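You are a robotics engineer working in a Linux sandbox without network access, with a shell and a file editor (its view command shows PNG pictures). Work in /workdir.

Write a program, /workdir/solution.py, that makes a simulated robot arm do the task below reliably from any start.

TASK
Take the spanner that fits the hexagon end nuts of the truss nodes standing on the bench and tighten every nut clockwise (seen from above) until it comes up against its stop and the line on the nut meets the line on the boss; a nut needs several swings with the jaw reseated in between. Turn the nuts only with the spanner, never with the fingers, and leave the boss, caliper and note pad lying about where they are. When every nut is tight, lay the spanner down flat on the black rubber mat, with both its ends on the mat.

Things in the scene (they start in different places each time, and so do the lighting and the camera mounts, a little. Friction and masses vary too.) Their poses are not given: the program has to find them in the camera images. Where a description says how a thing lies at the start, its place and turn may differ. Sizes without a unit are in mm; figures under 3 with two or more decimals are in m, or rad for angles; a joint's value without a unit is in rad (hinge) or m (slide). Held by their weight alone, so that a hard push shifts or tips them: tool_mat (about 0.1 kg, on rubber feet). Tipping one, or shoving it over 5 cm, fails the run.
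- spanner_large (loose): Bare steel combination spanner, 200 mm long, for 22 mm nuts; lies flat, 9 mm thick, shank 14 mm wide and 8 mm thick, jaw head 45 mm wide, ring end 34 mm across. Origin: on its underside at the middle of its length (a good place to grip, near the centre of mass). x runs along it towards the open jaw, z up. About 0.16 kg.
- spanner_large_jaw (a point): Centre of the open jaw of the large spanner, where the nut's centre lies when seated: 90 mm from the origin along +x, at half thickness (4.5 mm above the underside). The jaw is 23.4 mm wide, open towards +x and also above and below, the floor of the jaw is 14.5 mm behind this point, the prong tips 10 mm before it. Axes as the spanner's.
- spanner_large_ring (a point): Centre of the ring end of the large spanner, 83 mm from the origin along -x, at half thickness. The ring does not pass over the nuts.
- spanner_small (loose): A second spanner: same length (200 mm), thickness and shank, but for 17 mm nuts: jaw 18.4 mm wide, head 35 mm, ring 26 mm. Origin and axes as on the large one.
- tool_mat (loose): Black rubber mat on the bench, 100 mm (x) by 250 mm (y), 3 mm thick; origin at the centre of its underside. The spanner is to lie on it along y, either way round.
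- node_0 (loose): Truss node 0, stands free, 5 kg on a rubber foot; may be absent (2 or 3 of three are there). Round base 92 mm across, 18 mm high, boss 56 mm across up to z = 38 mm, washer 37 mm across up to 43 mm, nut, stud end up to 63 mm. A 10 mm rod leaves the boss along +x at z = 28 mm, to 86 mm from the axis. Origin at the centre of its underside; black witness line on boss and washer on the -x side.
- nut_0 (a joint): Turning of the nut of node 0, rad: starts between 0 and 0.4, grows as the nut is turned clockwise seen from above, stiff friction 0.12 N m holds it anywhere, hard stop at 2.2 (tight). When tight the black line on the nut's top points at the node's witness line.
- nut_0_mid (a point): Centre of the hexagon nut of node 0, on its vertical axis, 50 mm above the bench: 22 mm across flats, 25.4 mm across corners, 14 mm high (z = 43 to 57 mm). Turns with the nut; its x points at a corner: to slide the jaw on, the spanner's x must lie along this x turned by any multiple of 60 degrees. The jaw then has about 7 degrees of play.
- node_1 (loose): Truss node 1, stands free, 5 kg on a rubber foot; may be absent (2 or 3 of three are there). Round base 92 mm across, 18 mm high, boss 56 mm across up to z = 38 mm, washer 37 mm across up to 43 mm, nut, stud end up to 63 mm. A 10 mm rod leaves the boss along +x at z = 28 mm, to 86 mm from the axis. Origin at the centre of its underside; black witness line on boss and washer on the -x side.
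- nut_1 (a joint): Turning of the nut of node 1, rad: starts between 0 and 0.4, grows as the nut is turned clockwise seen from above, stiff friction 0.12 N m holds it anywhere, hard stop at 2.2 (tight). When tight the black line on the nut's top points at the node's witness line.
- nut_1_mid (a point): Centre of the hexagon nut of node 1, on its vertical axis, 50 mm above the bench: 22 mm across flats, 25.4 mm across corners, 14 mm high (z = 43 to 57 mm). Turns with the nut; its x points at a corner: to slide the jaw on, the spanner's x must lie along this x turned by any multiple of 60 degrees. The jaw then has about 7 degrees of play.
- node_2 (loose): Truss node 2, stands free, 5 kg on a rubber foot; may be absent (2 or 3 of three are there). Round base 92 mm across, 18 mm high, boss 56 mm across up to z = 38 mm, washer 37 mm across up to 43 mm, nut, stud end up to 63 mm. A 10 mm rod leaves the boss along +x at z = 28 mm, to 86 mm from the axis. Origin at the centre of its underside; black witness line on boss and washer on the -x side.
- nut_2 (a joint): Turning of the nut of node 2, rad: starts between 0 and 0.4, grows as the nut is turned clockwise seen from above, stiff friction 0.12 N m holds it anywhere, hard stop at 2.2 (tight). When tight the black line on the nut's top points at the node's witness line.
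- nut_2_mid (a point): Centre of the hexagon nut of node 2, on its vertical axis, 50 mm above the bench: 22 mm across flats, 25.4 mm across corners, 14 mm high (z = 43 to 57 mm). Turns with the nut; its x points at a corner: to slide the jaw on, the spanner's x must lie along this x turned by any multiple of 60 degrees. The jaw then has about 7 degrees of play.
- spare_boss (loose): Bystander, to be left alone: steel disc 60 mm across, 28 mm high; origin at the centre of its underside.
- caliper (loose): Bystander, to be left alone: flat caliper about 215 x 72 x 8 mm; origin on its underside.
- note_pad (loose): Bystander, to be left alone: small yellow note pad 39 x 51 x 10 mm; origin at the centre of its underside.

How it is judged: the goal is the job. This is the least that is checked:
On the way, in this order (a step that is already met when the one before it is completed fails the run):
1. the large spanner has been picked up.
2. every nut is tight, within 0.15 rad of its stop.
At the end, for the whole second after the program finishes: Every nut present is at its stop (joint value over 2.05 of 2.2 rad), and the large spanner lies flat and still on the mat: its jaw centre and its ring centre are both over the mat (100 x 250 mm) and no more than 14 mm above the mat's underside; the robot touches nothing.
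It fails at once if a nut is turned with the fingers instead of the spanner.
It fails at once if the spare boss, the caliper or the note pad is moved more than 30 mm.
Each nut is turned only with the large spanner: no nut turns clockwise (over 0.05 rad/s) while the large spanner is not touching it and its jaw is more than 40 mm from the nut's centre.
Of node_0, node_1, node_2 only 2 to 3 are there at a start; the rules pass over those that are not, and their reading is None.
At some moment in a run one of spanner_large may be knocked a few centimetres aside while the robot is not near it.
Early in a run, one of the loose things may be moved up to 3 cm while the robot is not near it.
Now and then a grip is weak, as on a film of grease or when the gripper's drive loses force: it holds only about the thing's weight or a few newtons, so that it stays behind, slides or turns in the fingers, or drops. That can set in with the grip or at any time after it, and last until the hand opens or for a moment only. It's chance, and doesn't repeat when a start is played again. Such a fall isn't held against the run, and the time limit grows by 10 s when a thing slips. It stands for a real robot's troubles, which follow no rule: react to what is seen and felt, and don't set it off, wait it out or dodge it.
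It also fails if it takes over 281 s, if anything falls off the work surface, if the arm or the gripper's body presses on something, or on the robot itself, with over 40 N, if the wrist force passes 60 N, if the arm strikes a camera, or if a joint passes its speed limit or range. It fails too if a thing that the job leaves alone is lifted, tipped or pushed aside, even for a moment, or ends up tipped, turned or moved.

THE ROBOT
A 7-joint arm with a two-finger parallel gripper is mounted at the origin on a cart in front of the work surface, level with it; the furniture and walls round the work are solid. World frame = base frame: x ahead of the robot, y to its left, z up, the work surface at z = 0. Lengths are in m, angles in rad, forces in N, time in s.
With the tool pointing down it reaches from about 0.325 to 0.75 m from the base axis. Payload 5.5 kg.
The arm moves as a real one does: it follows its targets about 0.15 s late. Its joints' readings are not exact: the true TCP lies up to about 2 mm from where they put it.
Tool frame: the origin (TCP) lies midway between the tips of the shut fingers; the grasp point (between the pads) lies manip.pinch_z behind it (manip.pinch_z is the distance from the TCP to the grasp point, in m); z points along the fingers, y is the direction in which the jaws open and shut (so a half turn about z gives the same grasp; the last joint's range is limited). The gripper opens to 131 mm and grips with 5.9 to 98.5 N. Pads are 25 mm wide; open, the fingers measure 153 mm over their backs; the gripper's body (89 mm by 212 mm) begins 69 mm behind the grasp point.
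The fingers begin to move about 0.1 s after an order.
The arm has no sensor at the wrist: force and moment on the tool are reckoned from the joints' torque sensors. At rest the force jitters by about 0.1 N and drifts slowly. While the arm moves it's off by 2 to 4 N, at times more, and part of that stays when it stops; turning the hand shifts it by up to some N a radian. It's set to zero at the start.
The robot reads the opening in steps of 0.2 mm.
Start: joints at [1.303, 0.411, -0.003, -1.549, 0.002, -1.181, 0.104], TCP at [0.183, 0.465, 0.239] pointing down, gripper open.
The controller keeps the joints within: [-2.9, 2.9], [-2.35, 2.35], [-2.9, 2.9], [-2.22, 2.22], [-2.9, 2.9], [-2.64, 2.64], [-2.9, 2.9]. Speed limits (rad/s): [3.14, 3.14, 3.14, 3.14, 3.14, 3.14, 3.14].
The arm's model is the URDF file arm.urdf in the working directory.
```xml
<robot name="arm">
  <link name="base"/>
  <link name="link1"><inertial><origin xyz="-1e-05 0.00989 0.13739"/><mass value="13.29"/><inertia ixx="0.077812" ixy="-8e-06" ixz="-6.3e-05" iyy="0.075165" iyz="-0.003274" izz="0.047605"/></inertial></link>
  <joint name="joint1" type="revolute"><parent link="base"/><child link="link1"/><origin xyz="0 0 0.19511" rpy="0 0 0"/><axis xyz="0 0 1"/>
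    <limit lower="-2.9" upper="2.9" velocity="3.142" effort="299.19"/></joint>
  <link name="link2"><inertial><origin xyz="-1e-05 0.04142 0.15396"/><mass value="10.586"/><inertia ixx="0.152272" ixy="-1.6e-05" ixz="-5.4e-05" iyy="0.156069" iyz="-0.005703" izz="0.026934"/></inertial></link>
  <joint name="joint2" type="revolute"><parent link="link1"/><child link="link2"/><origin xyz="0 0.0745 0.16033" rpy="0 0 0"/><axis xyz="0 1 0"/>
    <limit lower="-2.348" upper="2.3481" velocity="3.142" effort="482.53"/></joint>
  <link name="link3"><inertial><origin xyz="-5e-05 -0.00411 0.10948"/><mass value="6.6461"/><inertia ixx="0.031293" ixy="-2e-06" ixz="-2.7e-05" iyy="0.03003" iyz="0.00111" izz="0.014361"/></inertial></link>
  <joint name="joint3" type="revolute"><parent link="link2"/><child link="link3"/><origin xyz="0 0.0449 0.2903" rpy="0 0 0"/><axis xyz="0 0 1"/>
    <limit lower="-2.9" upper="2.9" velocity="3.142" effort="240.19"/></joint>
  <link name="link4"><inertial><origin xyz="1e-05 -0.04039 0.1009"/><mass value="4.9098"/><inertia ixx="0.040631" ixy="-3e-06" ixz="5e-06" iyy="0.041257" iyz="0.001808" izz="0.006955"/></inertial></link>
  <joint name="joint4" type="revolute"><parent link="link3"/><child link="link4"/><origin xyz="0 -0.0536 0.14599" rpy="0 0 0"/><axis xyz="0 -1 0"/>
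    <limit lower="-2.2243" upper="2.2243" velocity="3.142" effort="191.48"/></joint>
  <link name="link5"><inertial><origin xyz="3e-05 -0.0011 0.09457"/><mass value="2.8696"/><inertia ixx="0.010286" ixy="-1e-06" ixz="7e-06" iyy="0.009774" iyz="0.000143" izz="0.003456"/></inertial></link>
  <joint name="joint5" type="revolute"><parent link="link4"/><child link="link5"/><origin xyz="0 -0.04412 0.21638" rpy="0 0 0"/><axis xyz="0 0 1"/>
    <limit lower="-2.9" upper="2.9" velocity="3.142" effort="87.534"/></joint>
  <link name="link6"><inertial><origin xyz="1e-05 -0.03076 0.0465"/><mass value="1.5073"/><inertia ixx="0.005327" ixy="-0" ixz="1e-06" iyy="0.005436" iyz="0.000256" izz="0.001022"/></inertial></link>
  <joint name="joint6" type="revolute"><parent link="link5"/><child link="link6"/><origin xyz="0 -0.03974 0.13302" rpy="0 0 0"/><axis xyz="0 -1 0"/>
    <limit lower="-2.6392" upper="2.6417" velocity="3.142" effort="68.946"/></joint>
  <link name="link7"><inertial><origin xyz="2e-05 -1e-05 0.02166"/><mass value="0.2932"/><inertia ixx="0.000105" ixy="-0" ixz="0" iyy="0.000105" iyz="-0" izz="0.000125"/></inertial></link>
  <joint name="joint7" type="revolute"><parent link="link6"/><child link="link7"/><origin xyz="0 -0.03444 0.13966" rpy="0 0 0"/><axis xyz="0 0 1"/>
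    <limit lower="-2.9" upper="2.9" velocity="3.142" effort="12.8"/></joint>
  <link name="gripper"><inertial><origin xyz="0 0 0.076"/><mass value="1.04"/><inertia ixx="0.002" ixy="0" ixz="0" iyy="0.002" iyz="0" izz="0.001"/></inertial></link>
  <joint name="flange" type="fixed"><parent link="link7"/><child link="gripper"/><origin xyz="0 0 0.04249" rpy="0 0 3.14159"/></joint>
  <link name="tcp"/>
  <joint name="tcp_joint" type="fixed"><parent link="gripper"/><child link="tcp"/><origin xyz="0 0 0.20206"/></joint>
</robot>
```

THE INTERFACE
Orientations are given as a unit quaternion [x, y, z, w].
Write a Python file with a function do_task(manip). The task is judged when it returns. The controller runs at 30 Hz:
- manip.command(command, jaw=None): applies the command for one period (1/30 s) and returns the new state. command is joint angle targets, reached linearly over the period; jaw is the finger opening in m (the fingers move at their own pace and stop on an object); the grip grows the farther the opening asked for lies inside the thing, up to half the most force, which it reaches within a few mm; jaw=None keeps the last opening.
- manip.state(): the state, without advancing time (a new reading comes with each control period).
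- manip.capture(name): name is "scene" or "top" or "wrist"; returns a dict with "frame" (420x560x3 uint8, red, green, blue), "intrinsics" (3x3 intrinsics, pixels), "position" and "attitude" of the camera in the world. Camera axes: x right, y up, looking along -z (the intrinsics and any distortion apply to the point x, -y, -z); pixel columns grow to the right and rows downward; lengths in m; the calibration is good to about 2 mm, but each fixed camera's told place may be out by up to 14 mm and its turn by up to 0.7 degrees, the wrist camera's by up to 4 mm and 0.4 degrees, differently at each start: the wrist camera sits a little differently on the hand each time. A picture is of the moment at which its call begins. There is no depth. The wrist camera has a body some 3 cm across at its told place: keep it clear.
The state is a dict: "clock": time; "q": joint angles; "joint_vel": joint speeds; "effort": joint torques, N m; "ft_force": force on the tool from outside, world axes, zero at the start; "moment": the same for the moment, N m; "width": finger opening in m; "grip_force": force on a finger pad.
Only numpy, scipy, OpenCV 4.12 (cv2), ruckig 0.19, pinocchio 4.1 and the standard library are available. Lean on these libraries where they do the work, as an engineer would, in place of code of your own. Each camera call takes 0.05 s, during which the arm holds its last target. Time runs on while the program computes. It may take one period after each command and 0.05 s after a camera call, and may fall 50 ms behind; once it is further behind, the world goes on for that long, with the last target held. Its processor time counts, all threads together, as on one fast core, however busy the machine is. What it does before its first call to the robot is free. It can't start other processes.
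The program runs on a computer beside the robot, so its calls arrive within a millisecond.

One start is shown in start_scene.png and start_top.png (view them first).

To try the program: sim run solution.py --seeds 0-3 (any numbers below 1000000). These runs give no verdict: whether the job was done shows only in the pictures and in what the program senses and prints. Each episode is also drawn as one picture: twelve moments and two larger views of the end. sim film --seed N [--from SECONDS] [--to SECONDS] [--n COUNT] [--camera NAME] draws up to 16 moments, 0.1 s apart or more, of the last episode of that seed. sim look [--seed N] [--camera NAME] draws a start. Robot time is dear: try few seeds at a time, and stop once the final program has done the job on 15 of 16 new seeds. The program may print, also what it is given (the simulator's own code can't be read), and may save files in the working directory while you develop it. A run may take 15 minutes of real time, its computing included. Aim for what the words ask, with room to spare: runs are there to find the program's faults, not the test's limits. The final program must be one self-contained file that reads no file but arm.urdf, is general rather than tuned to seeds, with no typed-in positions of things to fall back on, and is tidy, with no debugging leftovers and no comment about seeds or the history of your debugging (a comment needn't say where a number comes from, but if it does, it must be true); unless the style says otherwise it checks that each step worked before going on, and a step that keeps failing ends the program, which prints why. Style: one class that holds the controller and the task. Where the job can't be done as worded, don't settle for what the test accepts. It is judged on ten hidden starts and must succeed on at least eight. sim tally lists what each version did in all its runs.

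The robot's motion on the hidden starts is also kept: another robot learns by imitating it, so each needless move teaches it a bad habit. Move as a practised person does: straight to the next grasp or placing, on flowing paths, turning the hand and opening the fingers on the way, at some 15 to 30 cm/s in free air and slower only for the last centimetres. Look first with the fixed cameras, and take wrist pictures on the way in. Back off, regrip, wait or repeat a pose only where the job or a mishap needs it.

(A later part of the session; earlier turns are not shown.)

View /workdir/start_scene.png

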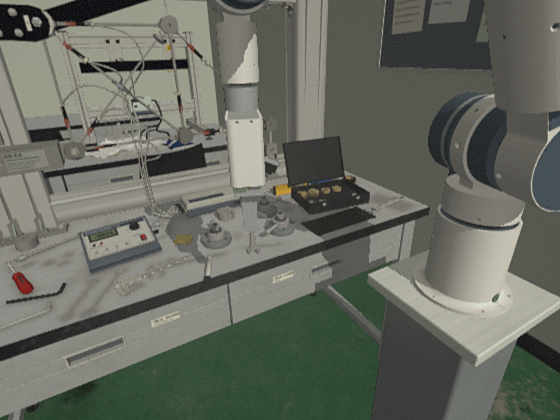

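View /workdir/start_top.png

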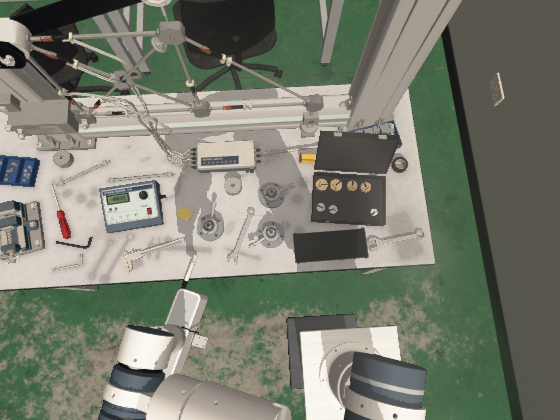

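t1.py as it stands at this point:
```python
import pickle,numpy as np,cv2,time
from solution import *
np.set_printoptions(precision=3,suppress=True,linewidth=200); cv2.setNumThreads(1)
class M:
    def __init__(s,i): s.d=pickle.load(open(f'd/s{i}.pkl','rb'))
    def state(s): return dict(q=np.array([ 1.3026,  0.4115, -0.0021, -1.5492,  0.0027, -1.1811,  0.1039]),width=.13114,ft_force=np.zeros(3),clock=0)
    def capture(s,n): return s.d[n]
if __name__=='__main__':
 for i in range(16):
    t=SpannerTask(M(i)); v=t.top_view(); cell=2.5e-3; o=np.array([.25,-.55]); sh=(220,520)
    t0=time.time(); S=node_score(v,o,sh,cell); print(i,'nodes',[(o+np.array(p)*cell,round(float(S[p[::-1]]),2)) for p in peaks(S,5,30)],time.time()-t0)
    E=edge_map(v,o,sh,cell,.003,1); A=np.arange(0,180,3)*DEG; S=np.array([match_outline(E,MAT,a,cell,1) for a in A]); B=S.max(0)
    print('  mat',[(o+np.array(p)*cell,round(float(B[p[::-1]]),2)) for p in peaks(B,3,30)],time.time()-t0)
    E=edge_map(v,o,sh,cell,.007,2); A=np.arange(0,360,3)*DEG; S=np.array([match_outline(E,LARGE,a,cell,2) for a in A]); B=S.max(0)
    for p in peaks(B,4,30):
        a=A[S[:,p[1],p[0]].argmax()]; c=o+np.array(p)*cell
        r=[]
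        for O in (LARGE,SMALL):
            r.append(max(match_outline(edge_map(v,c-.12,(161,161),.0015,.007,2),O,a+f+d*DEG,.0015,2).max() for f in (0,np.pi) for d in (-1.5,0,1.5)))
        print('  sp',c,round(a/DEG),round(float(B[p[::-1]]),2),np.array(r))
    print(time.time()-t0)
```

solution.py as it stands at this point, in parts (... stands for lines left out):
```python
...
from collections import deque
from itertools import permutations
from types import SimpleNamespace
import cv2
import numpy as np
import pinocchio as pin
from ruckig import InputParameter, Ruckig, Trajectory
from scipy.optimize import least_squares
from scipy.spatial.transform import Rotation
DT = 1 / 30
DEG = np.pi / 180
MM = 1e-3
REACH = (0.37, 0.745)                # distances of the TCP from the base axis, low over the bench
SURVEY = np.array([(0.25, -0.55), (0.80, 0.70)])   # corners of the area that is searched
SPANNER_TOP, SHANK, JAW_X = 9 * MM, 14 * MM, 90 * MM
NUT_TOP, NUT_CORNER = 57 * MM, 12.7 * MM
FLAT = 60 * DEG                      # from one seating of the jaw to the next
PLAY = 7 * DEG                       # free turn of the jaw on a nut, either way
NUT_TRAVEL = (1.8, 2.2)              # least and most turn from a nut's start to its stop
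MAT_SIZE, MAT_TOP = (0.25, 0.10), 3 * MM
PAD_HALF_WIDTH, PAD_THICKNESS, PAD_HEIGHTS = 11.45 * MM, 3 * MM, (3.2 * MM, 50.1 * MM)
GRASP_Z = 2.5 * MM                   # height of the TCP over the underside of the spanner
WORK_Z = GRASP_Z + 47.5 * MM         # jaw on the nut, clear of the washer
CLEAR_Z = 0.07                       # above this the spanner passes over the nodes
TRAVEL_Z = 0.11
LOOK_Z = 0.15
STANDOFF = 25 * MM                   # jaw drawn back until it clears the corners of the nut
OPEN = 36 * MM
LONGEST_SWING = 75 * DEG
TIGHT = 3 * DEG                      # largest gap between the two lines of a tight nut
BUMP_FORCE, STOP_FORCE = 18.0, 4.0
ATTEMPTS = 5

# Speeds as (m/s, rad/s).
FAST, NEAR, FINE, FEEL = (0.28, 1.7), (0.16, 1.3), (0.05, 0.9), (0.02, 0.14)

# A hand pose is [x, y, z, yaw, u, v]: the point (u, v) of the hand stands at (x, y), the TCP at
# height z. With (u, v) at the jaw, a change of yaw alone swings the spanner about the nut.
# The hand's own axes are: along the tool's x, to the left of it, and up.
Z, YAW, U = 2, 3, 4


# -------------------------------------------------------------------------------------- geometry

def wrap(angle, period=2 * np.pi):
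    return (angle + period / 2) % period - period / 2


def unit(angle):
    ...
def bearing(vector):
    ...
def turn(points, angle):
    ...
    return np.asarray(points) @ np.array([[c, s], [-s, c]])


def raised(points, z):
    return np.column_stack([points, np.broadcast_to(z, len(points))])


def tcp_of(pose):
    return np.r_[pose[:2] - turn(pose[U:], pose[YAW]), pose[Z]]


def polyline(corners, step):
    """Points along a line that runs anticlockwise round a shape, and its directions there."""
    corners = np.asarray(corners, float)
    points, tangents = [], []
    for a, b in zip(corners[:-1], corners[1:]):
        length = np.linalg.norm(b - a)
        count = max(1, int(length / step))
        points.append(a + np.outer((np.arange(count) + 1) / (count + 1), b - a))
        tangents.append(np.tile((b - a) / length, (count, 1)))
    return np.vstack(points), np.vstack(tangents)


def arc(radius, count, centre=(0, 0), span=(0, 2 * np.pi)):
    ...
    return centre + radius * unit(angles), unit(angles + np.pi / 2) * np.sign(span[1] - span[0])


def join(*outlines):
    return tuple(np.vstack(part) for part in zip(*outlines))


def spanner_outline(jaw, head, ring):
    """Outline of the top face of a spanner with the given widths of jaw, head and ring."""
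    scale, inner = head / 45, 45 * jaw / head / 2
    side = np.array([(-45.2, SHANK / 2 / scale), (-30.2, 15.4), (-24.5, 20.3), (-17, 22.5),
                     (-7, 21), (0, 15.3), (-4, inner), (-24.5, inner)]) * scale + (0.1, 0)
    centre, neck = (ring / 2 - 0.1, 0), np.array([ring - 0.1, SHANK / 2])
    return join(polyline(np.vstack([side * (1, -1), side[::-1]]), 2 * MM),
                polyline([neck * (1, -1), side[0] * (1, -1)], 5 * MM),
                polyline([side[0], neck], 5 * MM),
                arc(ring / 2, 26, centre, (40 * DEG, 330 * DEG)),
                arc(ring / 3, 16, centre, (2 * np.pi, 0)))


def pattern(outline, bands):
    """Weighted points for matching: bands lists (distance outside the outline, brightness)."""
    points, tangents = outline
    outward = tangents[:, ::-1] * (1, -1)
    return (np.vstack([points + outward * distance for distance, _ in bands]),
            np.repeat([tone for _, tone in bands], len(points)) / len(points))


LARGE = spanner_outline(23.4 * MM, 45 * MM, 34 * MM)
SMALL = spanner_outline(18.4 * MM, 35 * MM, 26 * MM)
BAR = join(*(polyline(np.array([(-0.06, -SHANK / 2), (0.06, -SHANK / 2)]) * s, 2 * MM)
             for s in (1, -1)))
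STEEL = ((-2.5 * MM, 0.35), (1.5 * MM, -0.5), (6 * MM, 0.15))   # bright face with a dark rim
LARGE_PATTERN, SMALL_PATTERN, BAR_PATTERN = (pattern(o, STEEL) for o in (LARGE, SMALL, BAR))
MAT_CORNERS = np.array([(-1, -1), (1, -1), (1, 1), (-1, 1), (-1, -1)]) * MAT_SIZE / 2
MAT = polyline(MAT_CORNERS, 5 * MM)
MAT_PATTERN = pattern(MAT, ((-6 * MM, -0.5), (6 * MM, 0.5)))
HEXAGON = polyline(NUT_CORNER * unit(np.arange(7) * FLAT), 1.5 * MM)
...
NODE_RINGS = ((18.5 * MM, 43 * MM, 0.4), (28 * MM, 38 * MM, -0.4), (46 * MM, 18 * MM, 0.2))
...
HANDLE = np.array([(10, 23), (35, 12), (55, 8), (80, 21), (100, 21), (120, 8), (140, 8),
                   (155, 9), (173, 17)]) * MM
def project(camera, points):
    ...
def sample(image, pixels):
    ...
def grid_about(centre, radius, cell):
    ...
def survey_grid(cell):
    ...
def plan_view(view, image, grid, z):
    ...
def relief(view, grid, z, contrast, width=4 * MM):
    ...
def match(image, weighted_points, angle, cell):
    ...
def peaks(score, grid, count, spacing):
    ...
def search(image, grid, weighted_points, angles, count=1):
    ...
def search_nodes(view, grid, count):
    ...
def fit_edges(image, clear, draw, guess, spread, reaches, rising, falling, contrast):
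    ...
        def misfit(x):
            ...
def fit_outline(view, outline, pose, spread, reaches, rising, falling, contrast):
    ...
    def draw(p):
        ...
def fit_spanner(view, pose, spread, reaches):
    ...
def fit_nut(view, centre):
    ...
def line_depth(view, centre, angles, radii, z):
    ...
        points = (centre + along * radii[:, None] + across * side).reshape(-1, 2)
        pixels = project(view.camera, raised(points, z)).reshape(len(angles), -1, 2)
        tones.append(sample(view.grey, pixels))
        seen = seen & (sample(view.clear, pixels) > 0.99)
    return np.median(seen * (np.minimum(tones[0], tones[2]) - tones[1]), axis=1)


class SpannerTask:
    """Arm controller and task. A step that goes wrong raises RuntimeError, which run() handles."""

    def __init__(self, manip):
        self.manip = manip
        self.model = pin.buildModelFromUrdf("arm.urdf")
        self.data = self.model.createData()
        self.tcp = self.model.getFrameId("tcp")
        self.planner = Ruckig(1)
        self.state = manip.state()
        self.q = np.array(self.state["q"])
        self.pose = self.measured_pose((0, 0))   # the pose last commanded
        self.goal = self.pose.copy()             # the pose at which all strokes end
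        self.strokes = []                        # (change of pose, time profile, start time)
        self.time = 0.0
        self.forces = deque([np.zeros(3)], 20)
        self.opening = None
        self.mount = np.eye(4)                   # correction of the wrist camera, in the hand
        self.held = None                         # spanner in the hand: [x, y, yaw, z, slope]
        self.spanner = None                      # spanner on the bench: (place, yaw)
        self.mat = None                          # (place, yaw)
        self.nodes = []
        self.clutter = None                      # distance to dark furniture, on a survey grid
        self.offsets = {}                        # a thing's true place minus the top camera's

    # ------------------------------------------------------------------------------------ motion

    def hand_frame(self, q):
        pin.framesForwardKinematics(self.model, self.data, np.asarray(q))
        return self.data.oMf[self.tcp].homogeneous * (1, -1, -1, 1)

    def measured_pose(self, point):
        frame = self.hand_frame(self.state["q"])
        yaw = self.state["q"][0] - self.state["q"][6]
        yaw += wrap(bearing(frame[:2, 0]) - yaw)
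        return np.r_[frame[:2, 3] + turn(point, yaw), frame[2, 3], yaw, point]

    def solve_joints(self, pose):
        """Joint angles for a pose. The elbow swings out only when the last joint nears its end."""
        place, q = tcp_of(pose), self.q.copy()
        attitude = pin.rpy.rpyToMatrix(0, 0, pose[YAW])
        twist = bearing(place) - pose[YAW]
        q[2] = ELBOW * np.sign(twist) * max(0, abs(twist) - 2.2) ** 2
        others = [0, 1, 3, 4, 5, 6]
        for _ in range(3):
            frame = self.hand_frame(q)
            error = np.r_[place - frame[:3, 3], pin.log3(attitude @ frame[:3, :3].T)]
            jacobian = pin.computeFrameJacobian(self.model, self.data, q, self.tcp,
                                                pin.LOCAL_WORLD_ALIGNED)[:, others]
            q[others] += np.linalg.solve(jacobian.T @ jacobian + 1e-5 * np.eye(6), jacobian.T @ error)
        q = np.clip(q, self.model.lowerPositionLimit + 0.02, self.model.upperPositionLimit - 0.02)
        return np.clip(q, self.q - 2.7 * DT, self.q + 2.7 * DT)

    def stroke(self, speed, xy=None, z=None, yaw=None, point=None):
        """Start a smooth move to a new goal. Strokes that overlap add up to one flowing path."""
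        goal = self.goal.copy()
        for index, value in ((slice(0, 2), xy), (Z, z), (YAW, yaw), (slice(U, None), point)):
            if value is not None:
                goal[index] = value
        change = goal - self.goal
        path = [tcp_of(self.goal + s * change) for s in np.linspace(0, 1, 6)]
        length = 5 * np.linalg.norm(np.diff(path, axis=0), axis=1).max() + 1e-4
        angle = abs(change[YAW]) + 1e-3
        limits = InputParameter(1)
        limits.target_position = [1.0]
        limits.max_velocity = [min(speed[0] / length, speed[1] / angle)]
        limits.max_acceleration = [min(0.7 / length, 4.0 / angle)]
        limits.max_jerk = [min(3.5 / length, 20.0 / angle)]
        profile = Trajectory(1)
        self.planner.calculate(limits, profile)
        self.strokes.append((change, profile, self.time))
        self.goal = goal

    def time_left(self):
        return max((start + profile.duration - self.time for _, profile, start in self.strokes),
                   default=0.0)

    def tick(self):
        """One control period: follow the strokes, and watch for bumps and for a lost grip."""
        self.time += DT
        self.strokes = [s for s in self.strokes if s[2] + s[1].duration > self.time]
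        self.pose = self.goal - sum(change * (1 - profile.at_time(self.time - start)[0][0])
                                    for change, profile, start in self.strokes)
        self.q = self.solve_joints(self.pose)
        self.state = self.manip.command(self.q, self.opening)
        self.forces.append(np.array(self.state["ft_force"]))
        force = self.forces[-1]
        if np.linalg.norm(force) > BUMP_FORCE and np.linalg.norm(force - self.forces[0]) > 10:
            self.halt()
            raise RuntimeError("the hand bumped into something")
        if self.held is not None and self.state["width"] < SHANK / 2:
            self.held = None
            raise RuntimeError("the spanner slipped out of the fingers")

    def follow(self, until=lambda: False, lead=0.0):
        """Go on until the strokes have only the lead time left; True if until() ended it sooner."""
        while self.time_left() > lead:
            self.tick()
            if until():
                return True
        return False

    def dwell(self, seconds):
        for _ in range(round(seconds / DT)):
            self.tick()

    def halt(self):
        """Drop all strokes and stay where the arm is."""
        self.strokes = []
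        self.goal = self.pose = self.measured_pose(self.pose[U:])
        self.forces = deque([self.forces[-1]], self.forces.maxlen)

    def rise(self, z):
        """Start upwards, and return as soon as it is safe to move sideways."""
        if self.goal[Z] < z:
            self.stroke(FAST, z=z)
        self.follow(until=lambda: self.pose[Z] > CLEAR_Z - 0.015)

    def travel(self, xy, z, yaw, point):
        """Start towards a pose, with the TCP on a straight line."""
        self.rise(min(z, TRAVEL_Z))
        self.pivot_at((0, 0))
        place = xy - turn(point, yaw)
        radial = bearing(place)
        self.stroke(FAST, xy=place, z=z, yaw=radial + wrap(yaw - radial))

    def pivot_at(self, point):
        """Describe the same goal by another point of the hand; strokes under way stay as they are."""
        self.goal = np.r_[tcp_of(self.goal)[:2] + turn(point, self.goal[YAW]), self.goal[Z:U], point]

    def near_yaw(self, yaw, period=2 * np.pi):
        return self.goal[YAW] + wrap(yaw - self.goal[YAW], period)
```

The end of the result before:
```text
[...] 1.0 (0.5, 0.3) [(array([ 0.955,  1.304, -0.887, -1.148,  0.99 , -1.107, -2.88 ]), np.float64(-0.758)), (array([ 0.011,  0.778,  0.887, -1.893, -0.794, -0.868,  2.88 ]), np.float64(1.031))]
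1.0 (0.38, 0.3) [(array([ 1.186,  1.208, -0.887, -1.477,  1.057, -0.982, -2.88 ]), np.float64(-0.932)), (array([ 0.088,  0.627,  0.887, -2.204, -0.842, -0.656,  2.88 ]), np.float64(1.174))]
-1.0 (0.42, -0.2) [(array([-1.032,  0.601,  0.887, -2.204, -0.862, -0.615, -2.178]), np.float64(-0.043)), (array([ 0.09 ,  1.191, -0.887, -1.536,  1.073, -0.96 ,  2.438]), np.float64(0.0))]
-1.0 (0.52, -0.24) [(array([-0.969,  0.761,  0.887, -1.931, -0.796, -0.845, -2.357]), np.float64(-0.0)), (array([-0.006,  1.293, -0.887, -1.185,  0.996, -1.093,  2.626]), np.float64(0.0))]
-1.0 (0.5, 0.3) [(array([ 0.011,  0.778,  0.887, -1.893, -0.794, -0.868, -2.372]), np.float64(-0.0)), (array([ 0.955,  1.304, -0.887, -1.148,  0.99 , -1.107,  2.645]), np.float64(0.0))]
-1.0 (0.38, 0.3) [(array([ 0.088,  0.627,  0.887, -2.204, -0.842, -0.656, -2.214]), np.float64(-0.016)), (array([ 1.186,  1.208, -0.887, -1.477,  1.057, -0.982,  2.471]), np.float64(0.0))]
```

```bash
cd /workdir; python - <<'E'
s=open('solution.py').read()
a=s.index("# A hand pose is [x, y, z, yaw, u, v]"); b=s.index("# -------------------------------------------------------------------------------------- geometry")
s=s[:a]+'''# A pose is [x, y, z, yaw] of the TCP. The hand's axes are: the tool's x, left of it, and up.
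Z, YAW = 2, 3
TWIST_OFFSET = 0.15                  # last joint's angle with the hand pointing away from the base


'''+s[b:]
a=s.index("def tcp_of"); b=s.index("def polyline")
s=s[:a]+'''def pose_with(point, place, z, yaw):
    """The pose that puts a point of the hand over a place."""
    return np.r_[place - turn(point, yaw), z, yaw]


def place_of(point, pose):
    return pose[:2] + turn(point, pose[YAW])


def twist(pose):
    """About the angle that a pose asks of the last joint."""
    return bearing(pose) - pose[YAW] + TWIST_OFFSET


def untwisted(pose):
    """The same pose, with the whole turns of its yaw chosen to suit the last joint."""
    return pose + (0, 0, 0, twist(pose) - wrap(twist(pose)))


'''+s[b:]
s=s[:s.index("class SpannerTask")]+'''class SpannerTask:
    """Arm controller and task. A step that goes wrong raises RuntimeError, which run() handles."""

    def __init__(self, manip):
        self.manip = manip
        self.model = pin.buildModelFromUrdf("arm.urdf")
        self.data = self.model.createData()
        self.tcp = self.model.getFrameId("tcp")
        self.planner = Ruckig(1)
        self.state = manip.state()
        self.q = np.array(self.state["q"])
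        self.pose = self.measured_pose()         # the pose last commanded
        self.goal = self.pose.copy()             # the pose at which all strokes end
        self.strokes = []                        # (path, time profile, start time)
        self.time = 0.0
        self.forces = deque([np.zeros(3)], 20)
        self.opening = None
        self.mount = np.eye(4)                   # correction of the wrist camera, in the hand
        self.held = None                         # spanner in the hand: [x, y, yaw, z, slope]
        self.spanner = None                      # spanner at rest: [x, y, yaw, z, slope]
        self.mat = None                          # [x, y, yaw]
        self.nodes = []
        self.clutter = None                      # distance to dark furniture, on a survey grid
        self.offsets = {}                        # a thing's true place minus the top camera's

    # ------------------------------------------------------------------------------------ motion

    def hand_frame(self, q):
        pin.framesForwardKinematics(self.model, self.data, np.asarray(q))
        return self.data.oMf[self.tcp].homogeneous * (1, -1, -1, 1)

    def measured_pose(self):
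        q = self.state["q"]
        frame, yaw = self.hand_frame(q), q[0] - q[6]
        return np.r_[frame[:3, 3], yaw + wrap(bearing(frame[:2, 0]) - yaw)]

    def solve_joints(self, pose):
        """Joint angles for a pose. The elbow swings out only when the last joint nears its end."""
        q, others = self.q.copy(), [0, 1, 3, 4, 5, 6]
        q[2] = -np.sign(twist(pose)) * 0.75 * np.clip(abs(twist(pose)) - 2.35, 0, 1) ** 2
        attitude = pin.rpy.rpyToMatrix(0, 0, pose[YAW])
        for _ in range(3):
            frame = self.hand_frame(q)
            error = np.r_[pose[:3] - frame[:3, 3], pin.log3(attitude @ frame[:3, :3].T)]
            jac = pin.computeFrameJacobian(self.model, self.data, q, self.tcp,
                                           pin.LOCAL_WORLD_ALIGNED)[:, others]
            q[others] += np.linalg.solve(jac.T @ jac + 1e-5 * np.eye(6), jac.T @ error)
        q = np.clip(q, self.model.lowerPositionLimit + 0.02, self.model.upperPositionLimit - 0.02)
        return np.clip(q, self.q - 2.7 * DT, self.q + 2.7 * DT)

    def stroke(self, goal, speed, pivot=(0, 0)):
        """Start a smooth move to a goal, with a point of the hand on a straight line.

        Strokes that overlap in time add up to one flowing path.
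        """
        first, last = (np.r_[place_of(pivot, p), p[Z:]] for p in (self.goal, goal))

        def path(s):
            x, y, z, yaw = first + s * (last - first)
            return pose_with(pivot, (x, y), z, yaw) - goal

        steps = np.diff([path(s)[:3] for s in np.linspace(0, 1, 6)], axis=0)
        length = 5 * np.linalg.norm(steps, axis=1).max() + 1e-4
        angle = abs(last[YAW] - first[YAW]) + 1e-3
        limits, profile = InputParameter(1), Trajectory(1)
        limits.target_position = [1.0]
        limits.max_velocity = [min(speed[0] / length, speed[1] / angle)]
        limits.max_acceleration = [min(0.7 / length, 4.0 / angle)]
        limits.max_jerk = [min(3.0 / length, 20.0 / angle)]
        self.planner.calculate(limits, profile)
        self.strokes.append((path, profile, self.time))
        self.goal = goal

    def time_left(self):
        return max((start + profile.duration - self.time for _, profile, start in self.strokes),
                   default=0.0)

    def tick(self):
        """One control period: follow the strokes, and watch for bumps and for a lost grip."""
        self.time += DT
        self.strokes = [s for s in self.strokes if s[2] + s[1].duration > self.time]
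        self.pose = self.goal + sum(path(profile.at_time(self.time - start)[0][0])
                                    for path, profile, start in self.strokes)
        self.q = self.solve_joints(self.pose)
        self.state = self.manip.command(self.q, self.opening)
        force = np.array(self.state["ft_force"])
        self.forces.append(force)
        if np.linalg.norm(force) > BUMP_FORCE and np.linalg.norm(force - self.forces[0]) > 10:
            self.halt()
            raise RuntimeError("the hand bumped into something")
        if self.held is not None and self.state["width"] < SHANK / 2:
            self.note_drop()
            raise RuntimeError("the spanner slipped out of the fingers")

    def follow(self, until=lambda: False, lead=0.0):
        """Go on until the strokes have only the lead time left; True if until() ends it sooner."""
        while self.time_left() > lead:
            if until():
                return True
            self.tick()
        return False

    def dwell(self, seconds):
        for _ in range(round(seconds / DT)):
            self.tick()

    def halt(self):
        """Drop all strokes and stay where the arm is."""
        self.strokes = []
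        self.goal = self.pose = self.measured_pose()
        self.forces = deque([self.forces[-1]], self.forces.maxlen)

    def goal_at(self, z):
        return np.r_[self.goal[:2], z, self.goal[YAW]]

    def travel(self, goal):
        """Start towards a pose in free air, first rising over the nodes."""
        if self.goal[Z] < CLEAR_Z:
            self.stroke(self.goal_at(goal[Z]), FAST)
        self.follow(until=lambda: self.pose[Z] > CLEAR_Z - 0.015)
        self.stroke(untwisted(goal), FAST)

    def distance_left(self):
        return np.linalg.norm(self.goal[:2] - self.pose[:2]) + 0.1 * abs(self.goal - self.pose)[YAW]

    def near_yaw(self, yaw, period=2 * np.pi):
        return self.goal[YAW] + wrap(yaw - self.goal[YAW], period)

    # ------------------------------------------------------------------------------------ seeing

    def view(self, name):
        """Take a picture; a wrist view also has hand_camera, for points in the hand's frame."""
        hand = self.hand_frame(self.manip.state()["q"])
        shot = self.manip.capture(name)
        pose = np.eye(4)
        pose[:3, :3] = Rotation.from_quat(shot["attitude"]).as_matrix() * (1, -1, -1)
        pose[:3, 3] = shot["position"]
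        if name == "wrist":
            pose = pose @ self.mount
        grey = np.log(np.float32(cv2.cvtColor(shot["frame"], cv2.COLOR_RGB2GRAY)) + 10)
        view = SimpleNamespace(colour=shot["frame"], grey=grey, clear=np.ones_like(grey),
                               intrinsics=shot["intrinsics"], pose=pose, hand=hand,
                               camera=shot["intrinsics"] @ np.linalg.inv(pose)[:3])
        if name == "wrist":
            self.mask_hand(view)
            view.in_hand = SimpleNamespace(grey=grey, clear=view.clear.copy(),
                                           camera=view.camera @ hand)
            if self.held is not None:
                self.mask_spanner(view)
        return view

    def mask_hand(self, view):
        camera, half = view.camera @ view.hand, self.state["width"] / 2
        for side in (1, -1):
            finger = np.array([(x, side * (half + y), z) for x in (-0.014, 0.014)
                               for y, z in ((0, 0), (0.012, 0), (0, 0.07), (0.028, 0.07))])
            cv2.fillConvexPoly(view.clear, cv2.convexHull(np.int32(project(camera, finger))), 0)
        view.clear[int(project(camera, np.array([(0.014, 0, 0.062)]))[0, 1]):] = 0

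    def mask_spanner(self, view):
        x, y, yaw, z, _ = self.held
        points = LARGE[0][LARGE[0][:, 0] > -0.06]
        edge = project(view.in_hand.camera, raised((x, y) + turn(points, yaw), z))
        inner = points + LARGE[1][LARGE[0][:, 0] > -0.06][:, ::-1] * (-4.5 * MM, 4.5 * MM)
        for centre in project(view.in_hand.camera, raised((x, y) + turn(inner, yaw), z)):
            cv2.circle(view.clear, np.int32(centre), 10, 0, -1)

    def calibrate_wrist(self):
        """Find how the wrist camera really sits from the outline of the open fingers' blue pads."""
        view = self.view("wrist")
        colour = np.float32(view.colour)
        blue = np.clip((colour[..., 2] - colour[..., :2].max(2)) / (colour[..., 2] + 10), 0.1, 0.35)
        a, inner, (tip, root) = PAD_HALF_WIDTH, self.state["width"] / 2, PAD_HEIGHTS
        outer = inner + PAD_THICKNESS
        pad = np.array([(-a, inner, tip + 0.025), (-a, inner, tip), (a, inner, tip),
                        (a, outer, tip), (a, outer, root), (0, outer, root)])
        points, tangents = join(polyline(pad, 1.5 * MM), polyline(pad[::-1] * (1, -1, 1), 1.5 * MM))
        both = np.vstack([points, points + MM * tangents])
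        hand_in_camera = np.linalg.inv(view.pose) @ view.hand

        def mount(p):
            return pin.SE3(pin.exp3(p[3:]), p[:3]).homogeneous

        def draw(p):
            camera = view.intrinsics @ (np.linalg.inv(mount(p)) @ hand_in_camera)[:3]
            return project(camera, both).reshape(2, -1, 2)

        error, share = fit_edges(blue, np.ones_like(blue), draw, np.zeros(6),
                                 [2.5 * MM] * 3 + [0.2 * DEG] * 3, (14, 8, 4, 2), 0, 1, 0.05)
        if share < 0.6:
            raise RuntimeError("the finger pads are not to be seen in the wrist camera")
        self.mount = mount(error)

    def survey(self):
        """Find nodes, mat, furniture and the large spanner with the top camera."""
        view = self.view("top")
        found = [(score, place) for score, place in search_nodes(view, survey_grid(2.5 * MM), 5)
                 if np.linalg.norm(place) < REACH[1] + JAW_X]
        self.nodes = [SimpleNamespace(name=i, top=place, place=None, line=None, witness=None,
                                      doubt=None, tight=False)
                      for i, (score, place) in enumerate(found[:3]) if score > 0.7 * found[0][0]]
        if len(self.nodes) < 2:
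            raise RuntimeError("fewer than two nodes are to be seen")
        grid = survey_grid(5 * MM)
        (score, place, yaw), = search(relief(view, grid, MAT_TOP, 0.3, 8 * MM), grid, MAT_PATTERN,
                                      np.arange(0, 180, 4) * DEG)
        if score < 0.45:
            raise RuntimeError("the mat is not to be seen")
        self.mat = np.r_[place, yaw]
        self.map_clutter(view)
        self.spanner = self.spot_spanner(view)

    def map_clutter(self, view):
        """Dark things on the bench, other than mat and nodes, are kept clear of the handle."""
        dark = np.uint8(view.grey < np.percentile(plan_view(view, view.grey, survey_grid(0.01), 0), 75) - 0.9)
        cv2.fillConvexPoly(dark, np.int32(project(view.camera, raised(
            self.mat[:2] + turn(MAT_CORNERS * (1.06, 1.15), self.mat[2]), MAT_TOP))), 0)
        red, green, blue = np.float32(view.colour).transpose(2, 0, 1)
        dark[green > 1.15 * np.maximum(red, blue) + 5] = 0
        grid = survey_grid(2.5 * MM)
        dark = plan_view(view, dark, grid, WORK_Z)
        for node in self.nodes:
            cv2.circle(dark, np.int32((node.top - grid.origin) / grid.cell), int(0.05 / grid.cell), 0, -1)
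        dark = cv2.morphologyEx(dark, cv2.MORPH_OPEN, np.ones((5, 5), np.uint8))
        self.clutter = cv2.distanceTransform(1 - dark, cv2.DIST_L2, 5) * grid.cell

    def spot_spanner(self, view):
        """The large spanner in a top view: of all bars, the one most like it, not like the small."""
        grid = survey_grid(2.5 * MM)
        grey = plan_view(view, view.grey, grid, SPANNER_TOP)
        covered = cv2.dilate(np.uint8(grey < np.percentile(grey, 75) - 0.8), np.ones((5, 5)))
        bars = search(relief(view, grid, SPANNER_TOP, 0.06) * (covered == 0), grid, BAR_PATTERN,
                      np.arange(0, 180, 3) * DEG, 12)
        fits = []
        for _, place, yaw in bars:
            if np.linalg.norm(place) < REACH[1]:
                grid = grid_about(place, 0.135, 1.5 * MM)
                image = relief(view, grid, SPANNER_TOP, 0.06)
                angles = yaw + np.array([-2, 0, 2, 178, 180, 182]) * DEG
                large, small = (search(image, grid, p, angles)[0]
                                for p in (LARGE_PATTERN, SMALL_PATTERN))
                fits.append((large[0] - 0.5 * small[0], *large[1], large[2]))
        self.dbg = sorted(fits)[::-1][:3]
        if not fits or max(fits)[0] < 0.1:
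            raise RuntimeError("the large spanner is not to be seen")
        return np.r_[max(fits)[1:], SPANNER_TOP, 0]
'''
s+='''
'''
open('solution.py','w').write(s)
E
cat > t2.py <<'E'
from t1 import *
ims=[]
for i in range(16):
    t=SpannerTask(M(i)); t0=time.time(); t.calibrate_wrist(); t1=time.time(); t.survey(); 
    print(i,t.mount[:3,3]*1000,pin.log3(t.mount[:3,:3])/DEG,len(t.nodes),t.mat,round(t1-t0,2),round(time.time()-t1,2),np.array(t.dbg).ravel())
    ims.append(np.uint8(np.clip(t.clutter*4000,0,255)).T[::-1,::-1])
cv2.imwrite('m.png',np.vstack([np.hstack(ims[i:i+3]) for i in (0,3,6,9)]))
E
python t2.py
```

View /workdir/m.png

```text
0 [-1.002 -1.027 -0.37 ] [0.181 0.218 0.156] 2 [0.435 0.035 1.466] 0.04 0.75 [0.218 0.498 0.299 4.608 0.202 0.498 0.299 4.608 0.1   0.441 0.546 5.829]
1 [ 4.06  -0.761 -0.511] [ 0.086 -0.207  0.031] 3 [0.415 0.055 1.606] 0.04 0.71 [ 0.257  0.409 -0.173  1.728  0.111  0.411 -0.181  4.869  0.092  0.439  0.536  4.503]
2 [0.451 1.079 0.717] [0.178 0.079 0.03 ] 3 [0.43  0.03  1.466] 0.03 0.7 [ 0.328  0.459 -0.246  3.316  0.295  0.459 -0.245  3.316  0.136  0.459 -0.245  3.316]
3 [ 0.309 -1.278 -2.183] [ 0.184 -0.137 -0.301] 2 [ 0.43  -0.035  1.536] 0.03 0.77 [0.283 0.417 0.359 1.623 0.261 0.417 0.36  1.623 0.241 0.417 0.36  1.623]
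4 [ 0.182  4.191 -1.621] [ 0.078 -0.165 -0.178] 2 [0.415 0.04  1.536] 0.03 0.72 [ 0.223  0.444  0.347  2.077  0.219  0.445  0.346  2.077  0.06   0.414 -0.237  4.835]
5 [ 1.679  2.864 -3.426] [ 0.194 -0.273  0.193] 2 [0.415 0.055 1.536] 0.03 0.75 [0.179 0.419 0.299 2.147 0.172 0.419 0.3   2.147 0.092 0.34  0.593 4.73 ]
6 [-0.266  0.62   1.895] [ 0.252 -0.032  0.12 ] 2 [0.43  0.095 1.606] 0.03 0.76 [0.343 0.427 0.326 1.676 0.33  0.428 0.325 1.676 0.314 0.428 0.325 1.676]
7 [ 2.741 -0.096 -0.225] [ 0.113 -0.286 -0.272] 2 [0.425 0.035 1.606] 0.03 0.75 [0.345 0.452 0.273 5.341 0.34  0.452 0.273 5.341 0.272 0.451 0.275 5.341]
8 [0.176 0.084 0.577] [-0.162 -0.355 -0.034] 2 [0.43  0.125 1.606] 0.02 0.71 [ 0.36   0.43  -0.114  1.396  0.339  0.429 -0.114  1.379  0.175  0.429 -0.115  1.379]
9 [ 2.596  1.361 -0.119] [ 0.338 -0.233  0.196] 3 [0.435 0.045 1.536] 0.03 0.84 [ 0.19   0.386  0.368  4.677  0.133  0.541  0.2    1.623  0.113  0.354 -0.211  4.73 ]
10 [ 3.194 -0.791 -3.474] [0.033 0.071 0.12 ] 3 [0.425 0.08  1.536] 0.03 0.68 [ 0.109  0.344 -0.19   1.553  0.09   0.363  0.522  2.81   0.06   0.344 -0.153  1.553]
11 [0.753 1.672 1.951] [ 0.1    0.095 -0.099] 2 [0.43  0.05  1.606] 0.03 0.82 [ 0.355  0.425 -0.183  1.728  0.333  0.425 -0.182  1.728  0.216  0.425 -0.183  1.728]
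12 [ 0.567 -1.409 -2.984] [ 0.12  -0.385 -0.095] 2 [0.41  0.045 1.676] 0.03 0.81 [ 0.356  0.402 -0.193  1.518  0.337  0.404 -0.193  1.518  0.189  0.403 -0.193  1.518]
13 [-0.543  0.17   0.889] [-0.063 -0.289 -0.107] 2 [0.435 0.055 1.606] 0.03 0.83 [ 0.42   0.447 -0.184  1.501  0.394  0.447 -0.185  1.501  0.2    0.446 -0.185  1.501]
14 [ 0.344 -1.149 -0.387] [-0.03  -0.152 -0.032] 2 [0.41  0.125 1.606] 0.03 0.82 [0.175 0.394 0.35  1.623 0.109 0.345 0.25  1.571 0.107 0.345 0.197 1.571]
15 [4.875 1.408 1.886] [ 0.318 -0.154 -0.039] 2 [0.415 0.07  1.536] 0.03 0.78 [ 0.322  0.425 -0.164  1.658  0.32   0.426 -0.165  1.676  0.075  0.438  0.591  4.922]
```

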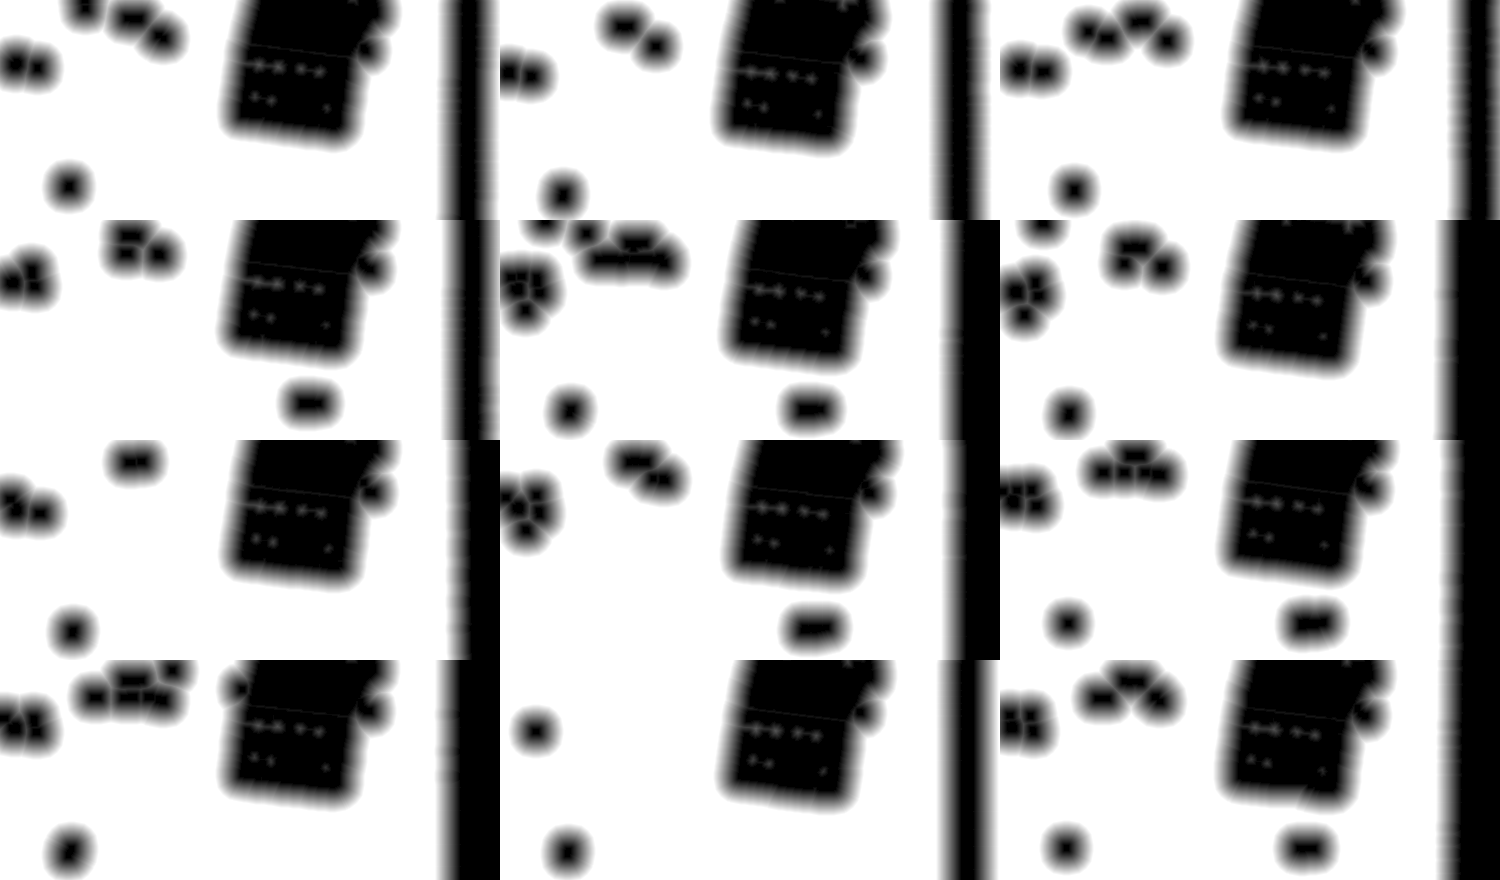

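```bash
cd /workdir; python - <<'E'
s=open('solution.py').read()
a=s.index("    def mask_spanner"); b=s.index("    def calibrate_wrist")
s=s[:a]+'''    def mask_spanner(self, view):
        x, y, yaw, z, _ = self.held
        for points, _ in (polyline(spanner_side(23.4 * MM, 45 * MM) * (1, s), MM) for s in (1, -1)):
            shape = np.vstack([points, [(0.075, 0), (-0.05, 0), (-0.05, points[0, 1]), points[0]]])
            pixels = np.int32(project(view.in_hand.camera, raised((x, y) + turn(shape, yaw), z)))
            cv2.fillPoly(view.clear, [pixels], 0)
            cv2.polylines(view.clear, [pixels], True, 0, 5)

'''+s[b:]
a=s.index("def spanner_outline"); b=s.index("def pattern")
s=s[:a]+'''def spanner_side(jaw, head):
    """Corners of the left half of a spanner's head, from the neck to the floor of the jaw."""
    scale, inner = head / 45, 45 * jaw / head / 2
    return np.array([(-45.2, SHANK / 2 / scale), (-30.2, 15.4), (-24.5, 20.3), (-17, 22.5),
                     (-7, 21), (0, 15.3), (-4, inner), (-24.5, inner)]) * scale + (0.1, 0)


def spanner_outline(side, ring):
    """Outline of the top face of a spanner."""
    centre, neck = (ring / 2 - 0.1, 0), np.array([ring - 0.1, SHANK / 2])
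    return join(polyline(np.vstack([side * (1, -1), side[::-1]]), 2 * MM),
                polyline([neck * (1, -1), side[0] * (1, -1)], 5 * MM),
                polyline([side[0], neck], 5 * MM),
                arc(ring / 2, 26, centre, (40 * DEG, 330 * DEG)),
                arc(ring / 3, 16, centre, (2 * np.pi, 0)))


'''+s[b:]
s=s.replace('''LARGE = spanner_outline(23.4 * MM, 45 * MM, 34 * MM)
SMALL = spanner_outline(18.4 * MM, 35 * MM, 26 * MM)''','''LARGE_SIDE = spanner_side(23.4 * MM, 45 * MM)
LARGE = spanner_outline(LARGE_SIDE, 34 * MM)
SMALL = spanner_outline(spanner_side(18.4 * MM, 35 * MM), 26 * MM)''')
a=s.index("    def mask_spanner"); b=s.index("    def calibrate_wrist")
s=s[:a]+'''    def mask_spanner(self, view):
        x, y, yaw, z, _ = self.held
        side = np.vstack([(-0.05, SHANK / 2), LARGE_SIDE])
        shape = (x, y) + turn(np.vstack([side, side[::-1] * (1, -1)]), yaw)
        pixels = np.int32(project(view.in_hand.camera, raised(shape, z)))
        cv2.fillPoly(view.clear, [pixels], 0)
        cv2.polylines(view.clear, [pixels], True, 0, 4)

'''+s[b:]
s=s.replace('''            if self.held is not None:
                self.mask_spanner(view)
        return view
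''','''            if self.held is not None:
                self.mask_spanner(view)
        else:
            red, green, blue = np.float32(view.colour).transpose(2, 0, 1)
            floor = cv2.medianBlur(np.uint8(green > 1.15 * np.maximum(red, blue) + 5), 5)
            view.clear[cv2.dilate(floor, np.ones((9, 9))) > 0] = 0
            bench = np.percentile(plan_view(view, grey, survey_grid(0.01), 0), 75)
            view.dark = np.uint8((grey < bench - 0.85) & (view.clear > 0))
        return view
''').replace('"""Take a picture; a wrist view also has hand_camera, for points in the hand\'s frame."""','"""Take a picture. A wrist view holds a second one, in_hand, in the frame of the hand."""')
s=s[:s.index("    def map_clutter")]+'''    def map_clutter(self, view):
        """Dark things on the bench, other than mat and nodes, are kept clear of the handle."""
        dark, grid = view.dark.copy(), survey_grid(2.5 * MM)
        mat = self.mat[:2] + turn(MAT_CORNERS * (1.08, 1.2), self.mat[2])
        cv2.fillConvexPoly(dark, np.int32(project(view.camera, raised(mat, MAT_TOP))), 0)
        dark = self.without_nodes(plan_view(view, dark, grid, WORK_Z), grid, 0.055)
        dark = cv2.morphologyEx(dark, cv2.MORPH_OPEN, np.ones((3, 3), np.uint8))
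        _, labels, stats, _ = cv2.connectedComponentsWithStats(dark)
        dark[stats[labels, cv2.CC_STAT_AREA] * grid.cell ** 2 < 0.03 ** 2] = 0
        self.clutter = cv2.distanceTransform(1 - dark, cv2.DIST_L2, 5) * grid.cell

    def without_nodes(self, image, grid, radius):
        for node in self.nodes:
            cv2.circle(image, np.int32((node.top - grid.origin) / grid.cell),
                       int(radius / grid.cell), 0, -1)
        return image

    def spot_spanner(self, view):
        """The large spanner in a top view: of all bars, the one most like it, not like the small."""
        grid = survey_grid(2 * MM)
        bare = plan_view(view, cv2.dilate(view.dark, np.ones((3, 3))), grid, SPANNER_TOP) == 0
        bare &= np.linalg.norm(grid.origin + grid.cell * np.dstack(np.indices(bare.shape)[::-1]),
                               axis=2) < REACH[1]
        image = self.without_nodes(relief(view, grid, SPANNER_TOP, 0.06) * bare, grid, 0.045)
        fits = []
        for _, place, yaw in search(image, grid, BAR_PATTERN, np.arange(0, 180, 3) * DEG, 12):
            near = grid_about(place, 0.135, 1.5 * MM)
            image = relief(view, near, SPANNER_TOP, 0.06)
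            angles = yaw + np.add.outer((0, 180), (-2, -0.7, 0.7, 2)).ravel() * DEG
            large, small = (search(image, near, p, angles)[0] for p in (LARGE_PATTERN, SMALL_PATTERN))
            fits.append((large[0] - 0.5 * small[0], *large[1], large[2]))
        self.dbg = [f for f in sorted(fits)[::-1] if f==max(fits) or np.hypot(f[1]-max(fits)[1],f[2]-max(fits)[2])>.04][:2]
        return np.r_[max(fits)[1:], SPANNER_TOP, 0]
'''
open('solution.py','w').write(s)
E
python t2.py
```

View /workdir/m.png

```text
0 [-1.002 -1.027 -0.37 ] [0.181 0.218 0.156] 2 [0.435 0.035 1.466] 0.03 1.36 [0.293 0.498 0.299 4.595 0.106 0.442 0.548 5.8  ]
1 [ 4.06  -0.761 -0.511] [ 0.086 -0.207  0.031] 3 [0.415 0.055 1.606] 0.03 1.3 [ 0.276  0.41  -0.173  1.74   0.127  0.43   0.294  1.792]
2 [0.451 1.079 0.717] [0.178 0.079 0.03 ] 3 [0.43  0.03  1.466] 0.03 1.29 [ 0.348  0.458 -0.246  3.339  0.112  0.438  0.448  5.882]
3 [ 0.309 -1.278 -2.183] [ 0.184 -0.137 -0.301] 2 [ 0.43  -0.035  1.536] 0.02 1.37 [ 0.283  0.418  0.36   1.635  0.093  0.499 -0.038  4.62 ]
4 [ 0.182  4.191 -1.621] [ 0.078 -0.165 -0.178] 2 [0.415 0.04  1.536] 0.02 1.46 [0.206 0.444 0.347 2.077 0.113 0.541 0.372 5.119]
5 [ 1.679  2.864 -3.426] [ 0.194 -0.273  0.193] 2 [0.415 0.055 1.536] 0.03 1.46 [0.251 0.42  0.298 2.129 0.07  0.439 0.574 1.635]
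6 [-0.266  0.62   1.895] [ 0.252 -0.032  0.12 ] 2 [0.43  0.095 1.606] 0.03 1.5 [0.327 0.428 0.325 1.663 0.139 0.577 0.187 1.536]
7 [ 2.741 -0.096 -0.225] [ 0.113 -0.286 -0.272] 2 [0.425 0.035 1.606] 0.03 1.39 [0.332 0.452 0.274 5.328 0.097 0.574 0.067 6.144]
8 [0.176 0.084 0.577] [-0.162 -0.355 -0.034] 2 [0.43  0.125 1.606] 0.02 1.33 [ 0.349  0.43  -0.115  1.401  0.106  0.426  0.358  4.829]
9 [ 2.596  1.361 -0.119] [ 0.338 -0.233  0.196] 3 [0.435 0.045 1.536] 0.03 1.3 [0.232 0.386 0.367 4.677 0.144 0.511 0.351 1.611]
10 [ 3.194 -0.791 -3.474] [0.033 0.071 0.12 ] 3 [0.425 0.08  1.536] 0.03 1.36 [0.216 0.452 0.273 2.531 0.101 0.425 0.556 5.8  ]
11 [0.753 1.672 1.951] [ 0.1    0.095 -0.099] 2 [0.43  0.05  1.606] 0.03 1.37 [ 0.416  0.424 -0.183  1.716  0.096  0.483  0.064  4.747]
12 [ 0.567 -1.409 -2.984] [ 0.12  -0.385 -0.095] 2 [0.41  0.045 1.676] 0.03 1.35 [ 0.377  0.404 -0.192  1.531  0.099  0.431  0.547  1.902]
13 [-0.543  0.17   0.889] [-0.063 -0.289 -0.107] 2 [0.435 0.055 1.606] 0.02 1.27 [ 0.388  0.446 -0.184  1.501  0.098  0.463  0.557  1.478]
14 [ 0.344 -1.149 -0.387] [-0.03  -0.152 -0.032] 2 [0.41  0.125 1.606] 0.02 1.3 [0.178 0.394 0.352 1.635 0.102 0.554 0.022 6.144]
15 [4.875 1.408 1.886] [ 0.318 -0.154 -0.039] 2 [0.415 0.07  1.536] 0.02 1.4 [ 0.365  0.426 -0.163  1.663  0.105  0.553  0.399  1.868]
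```

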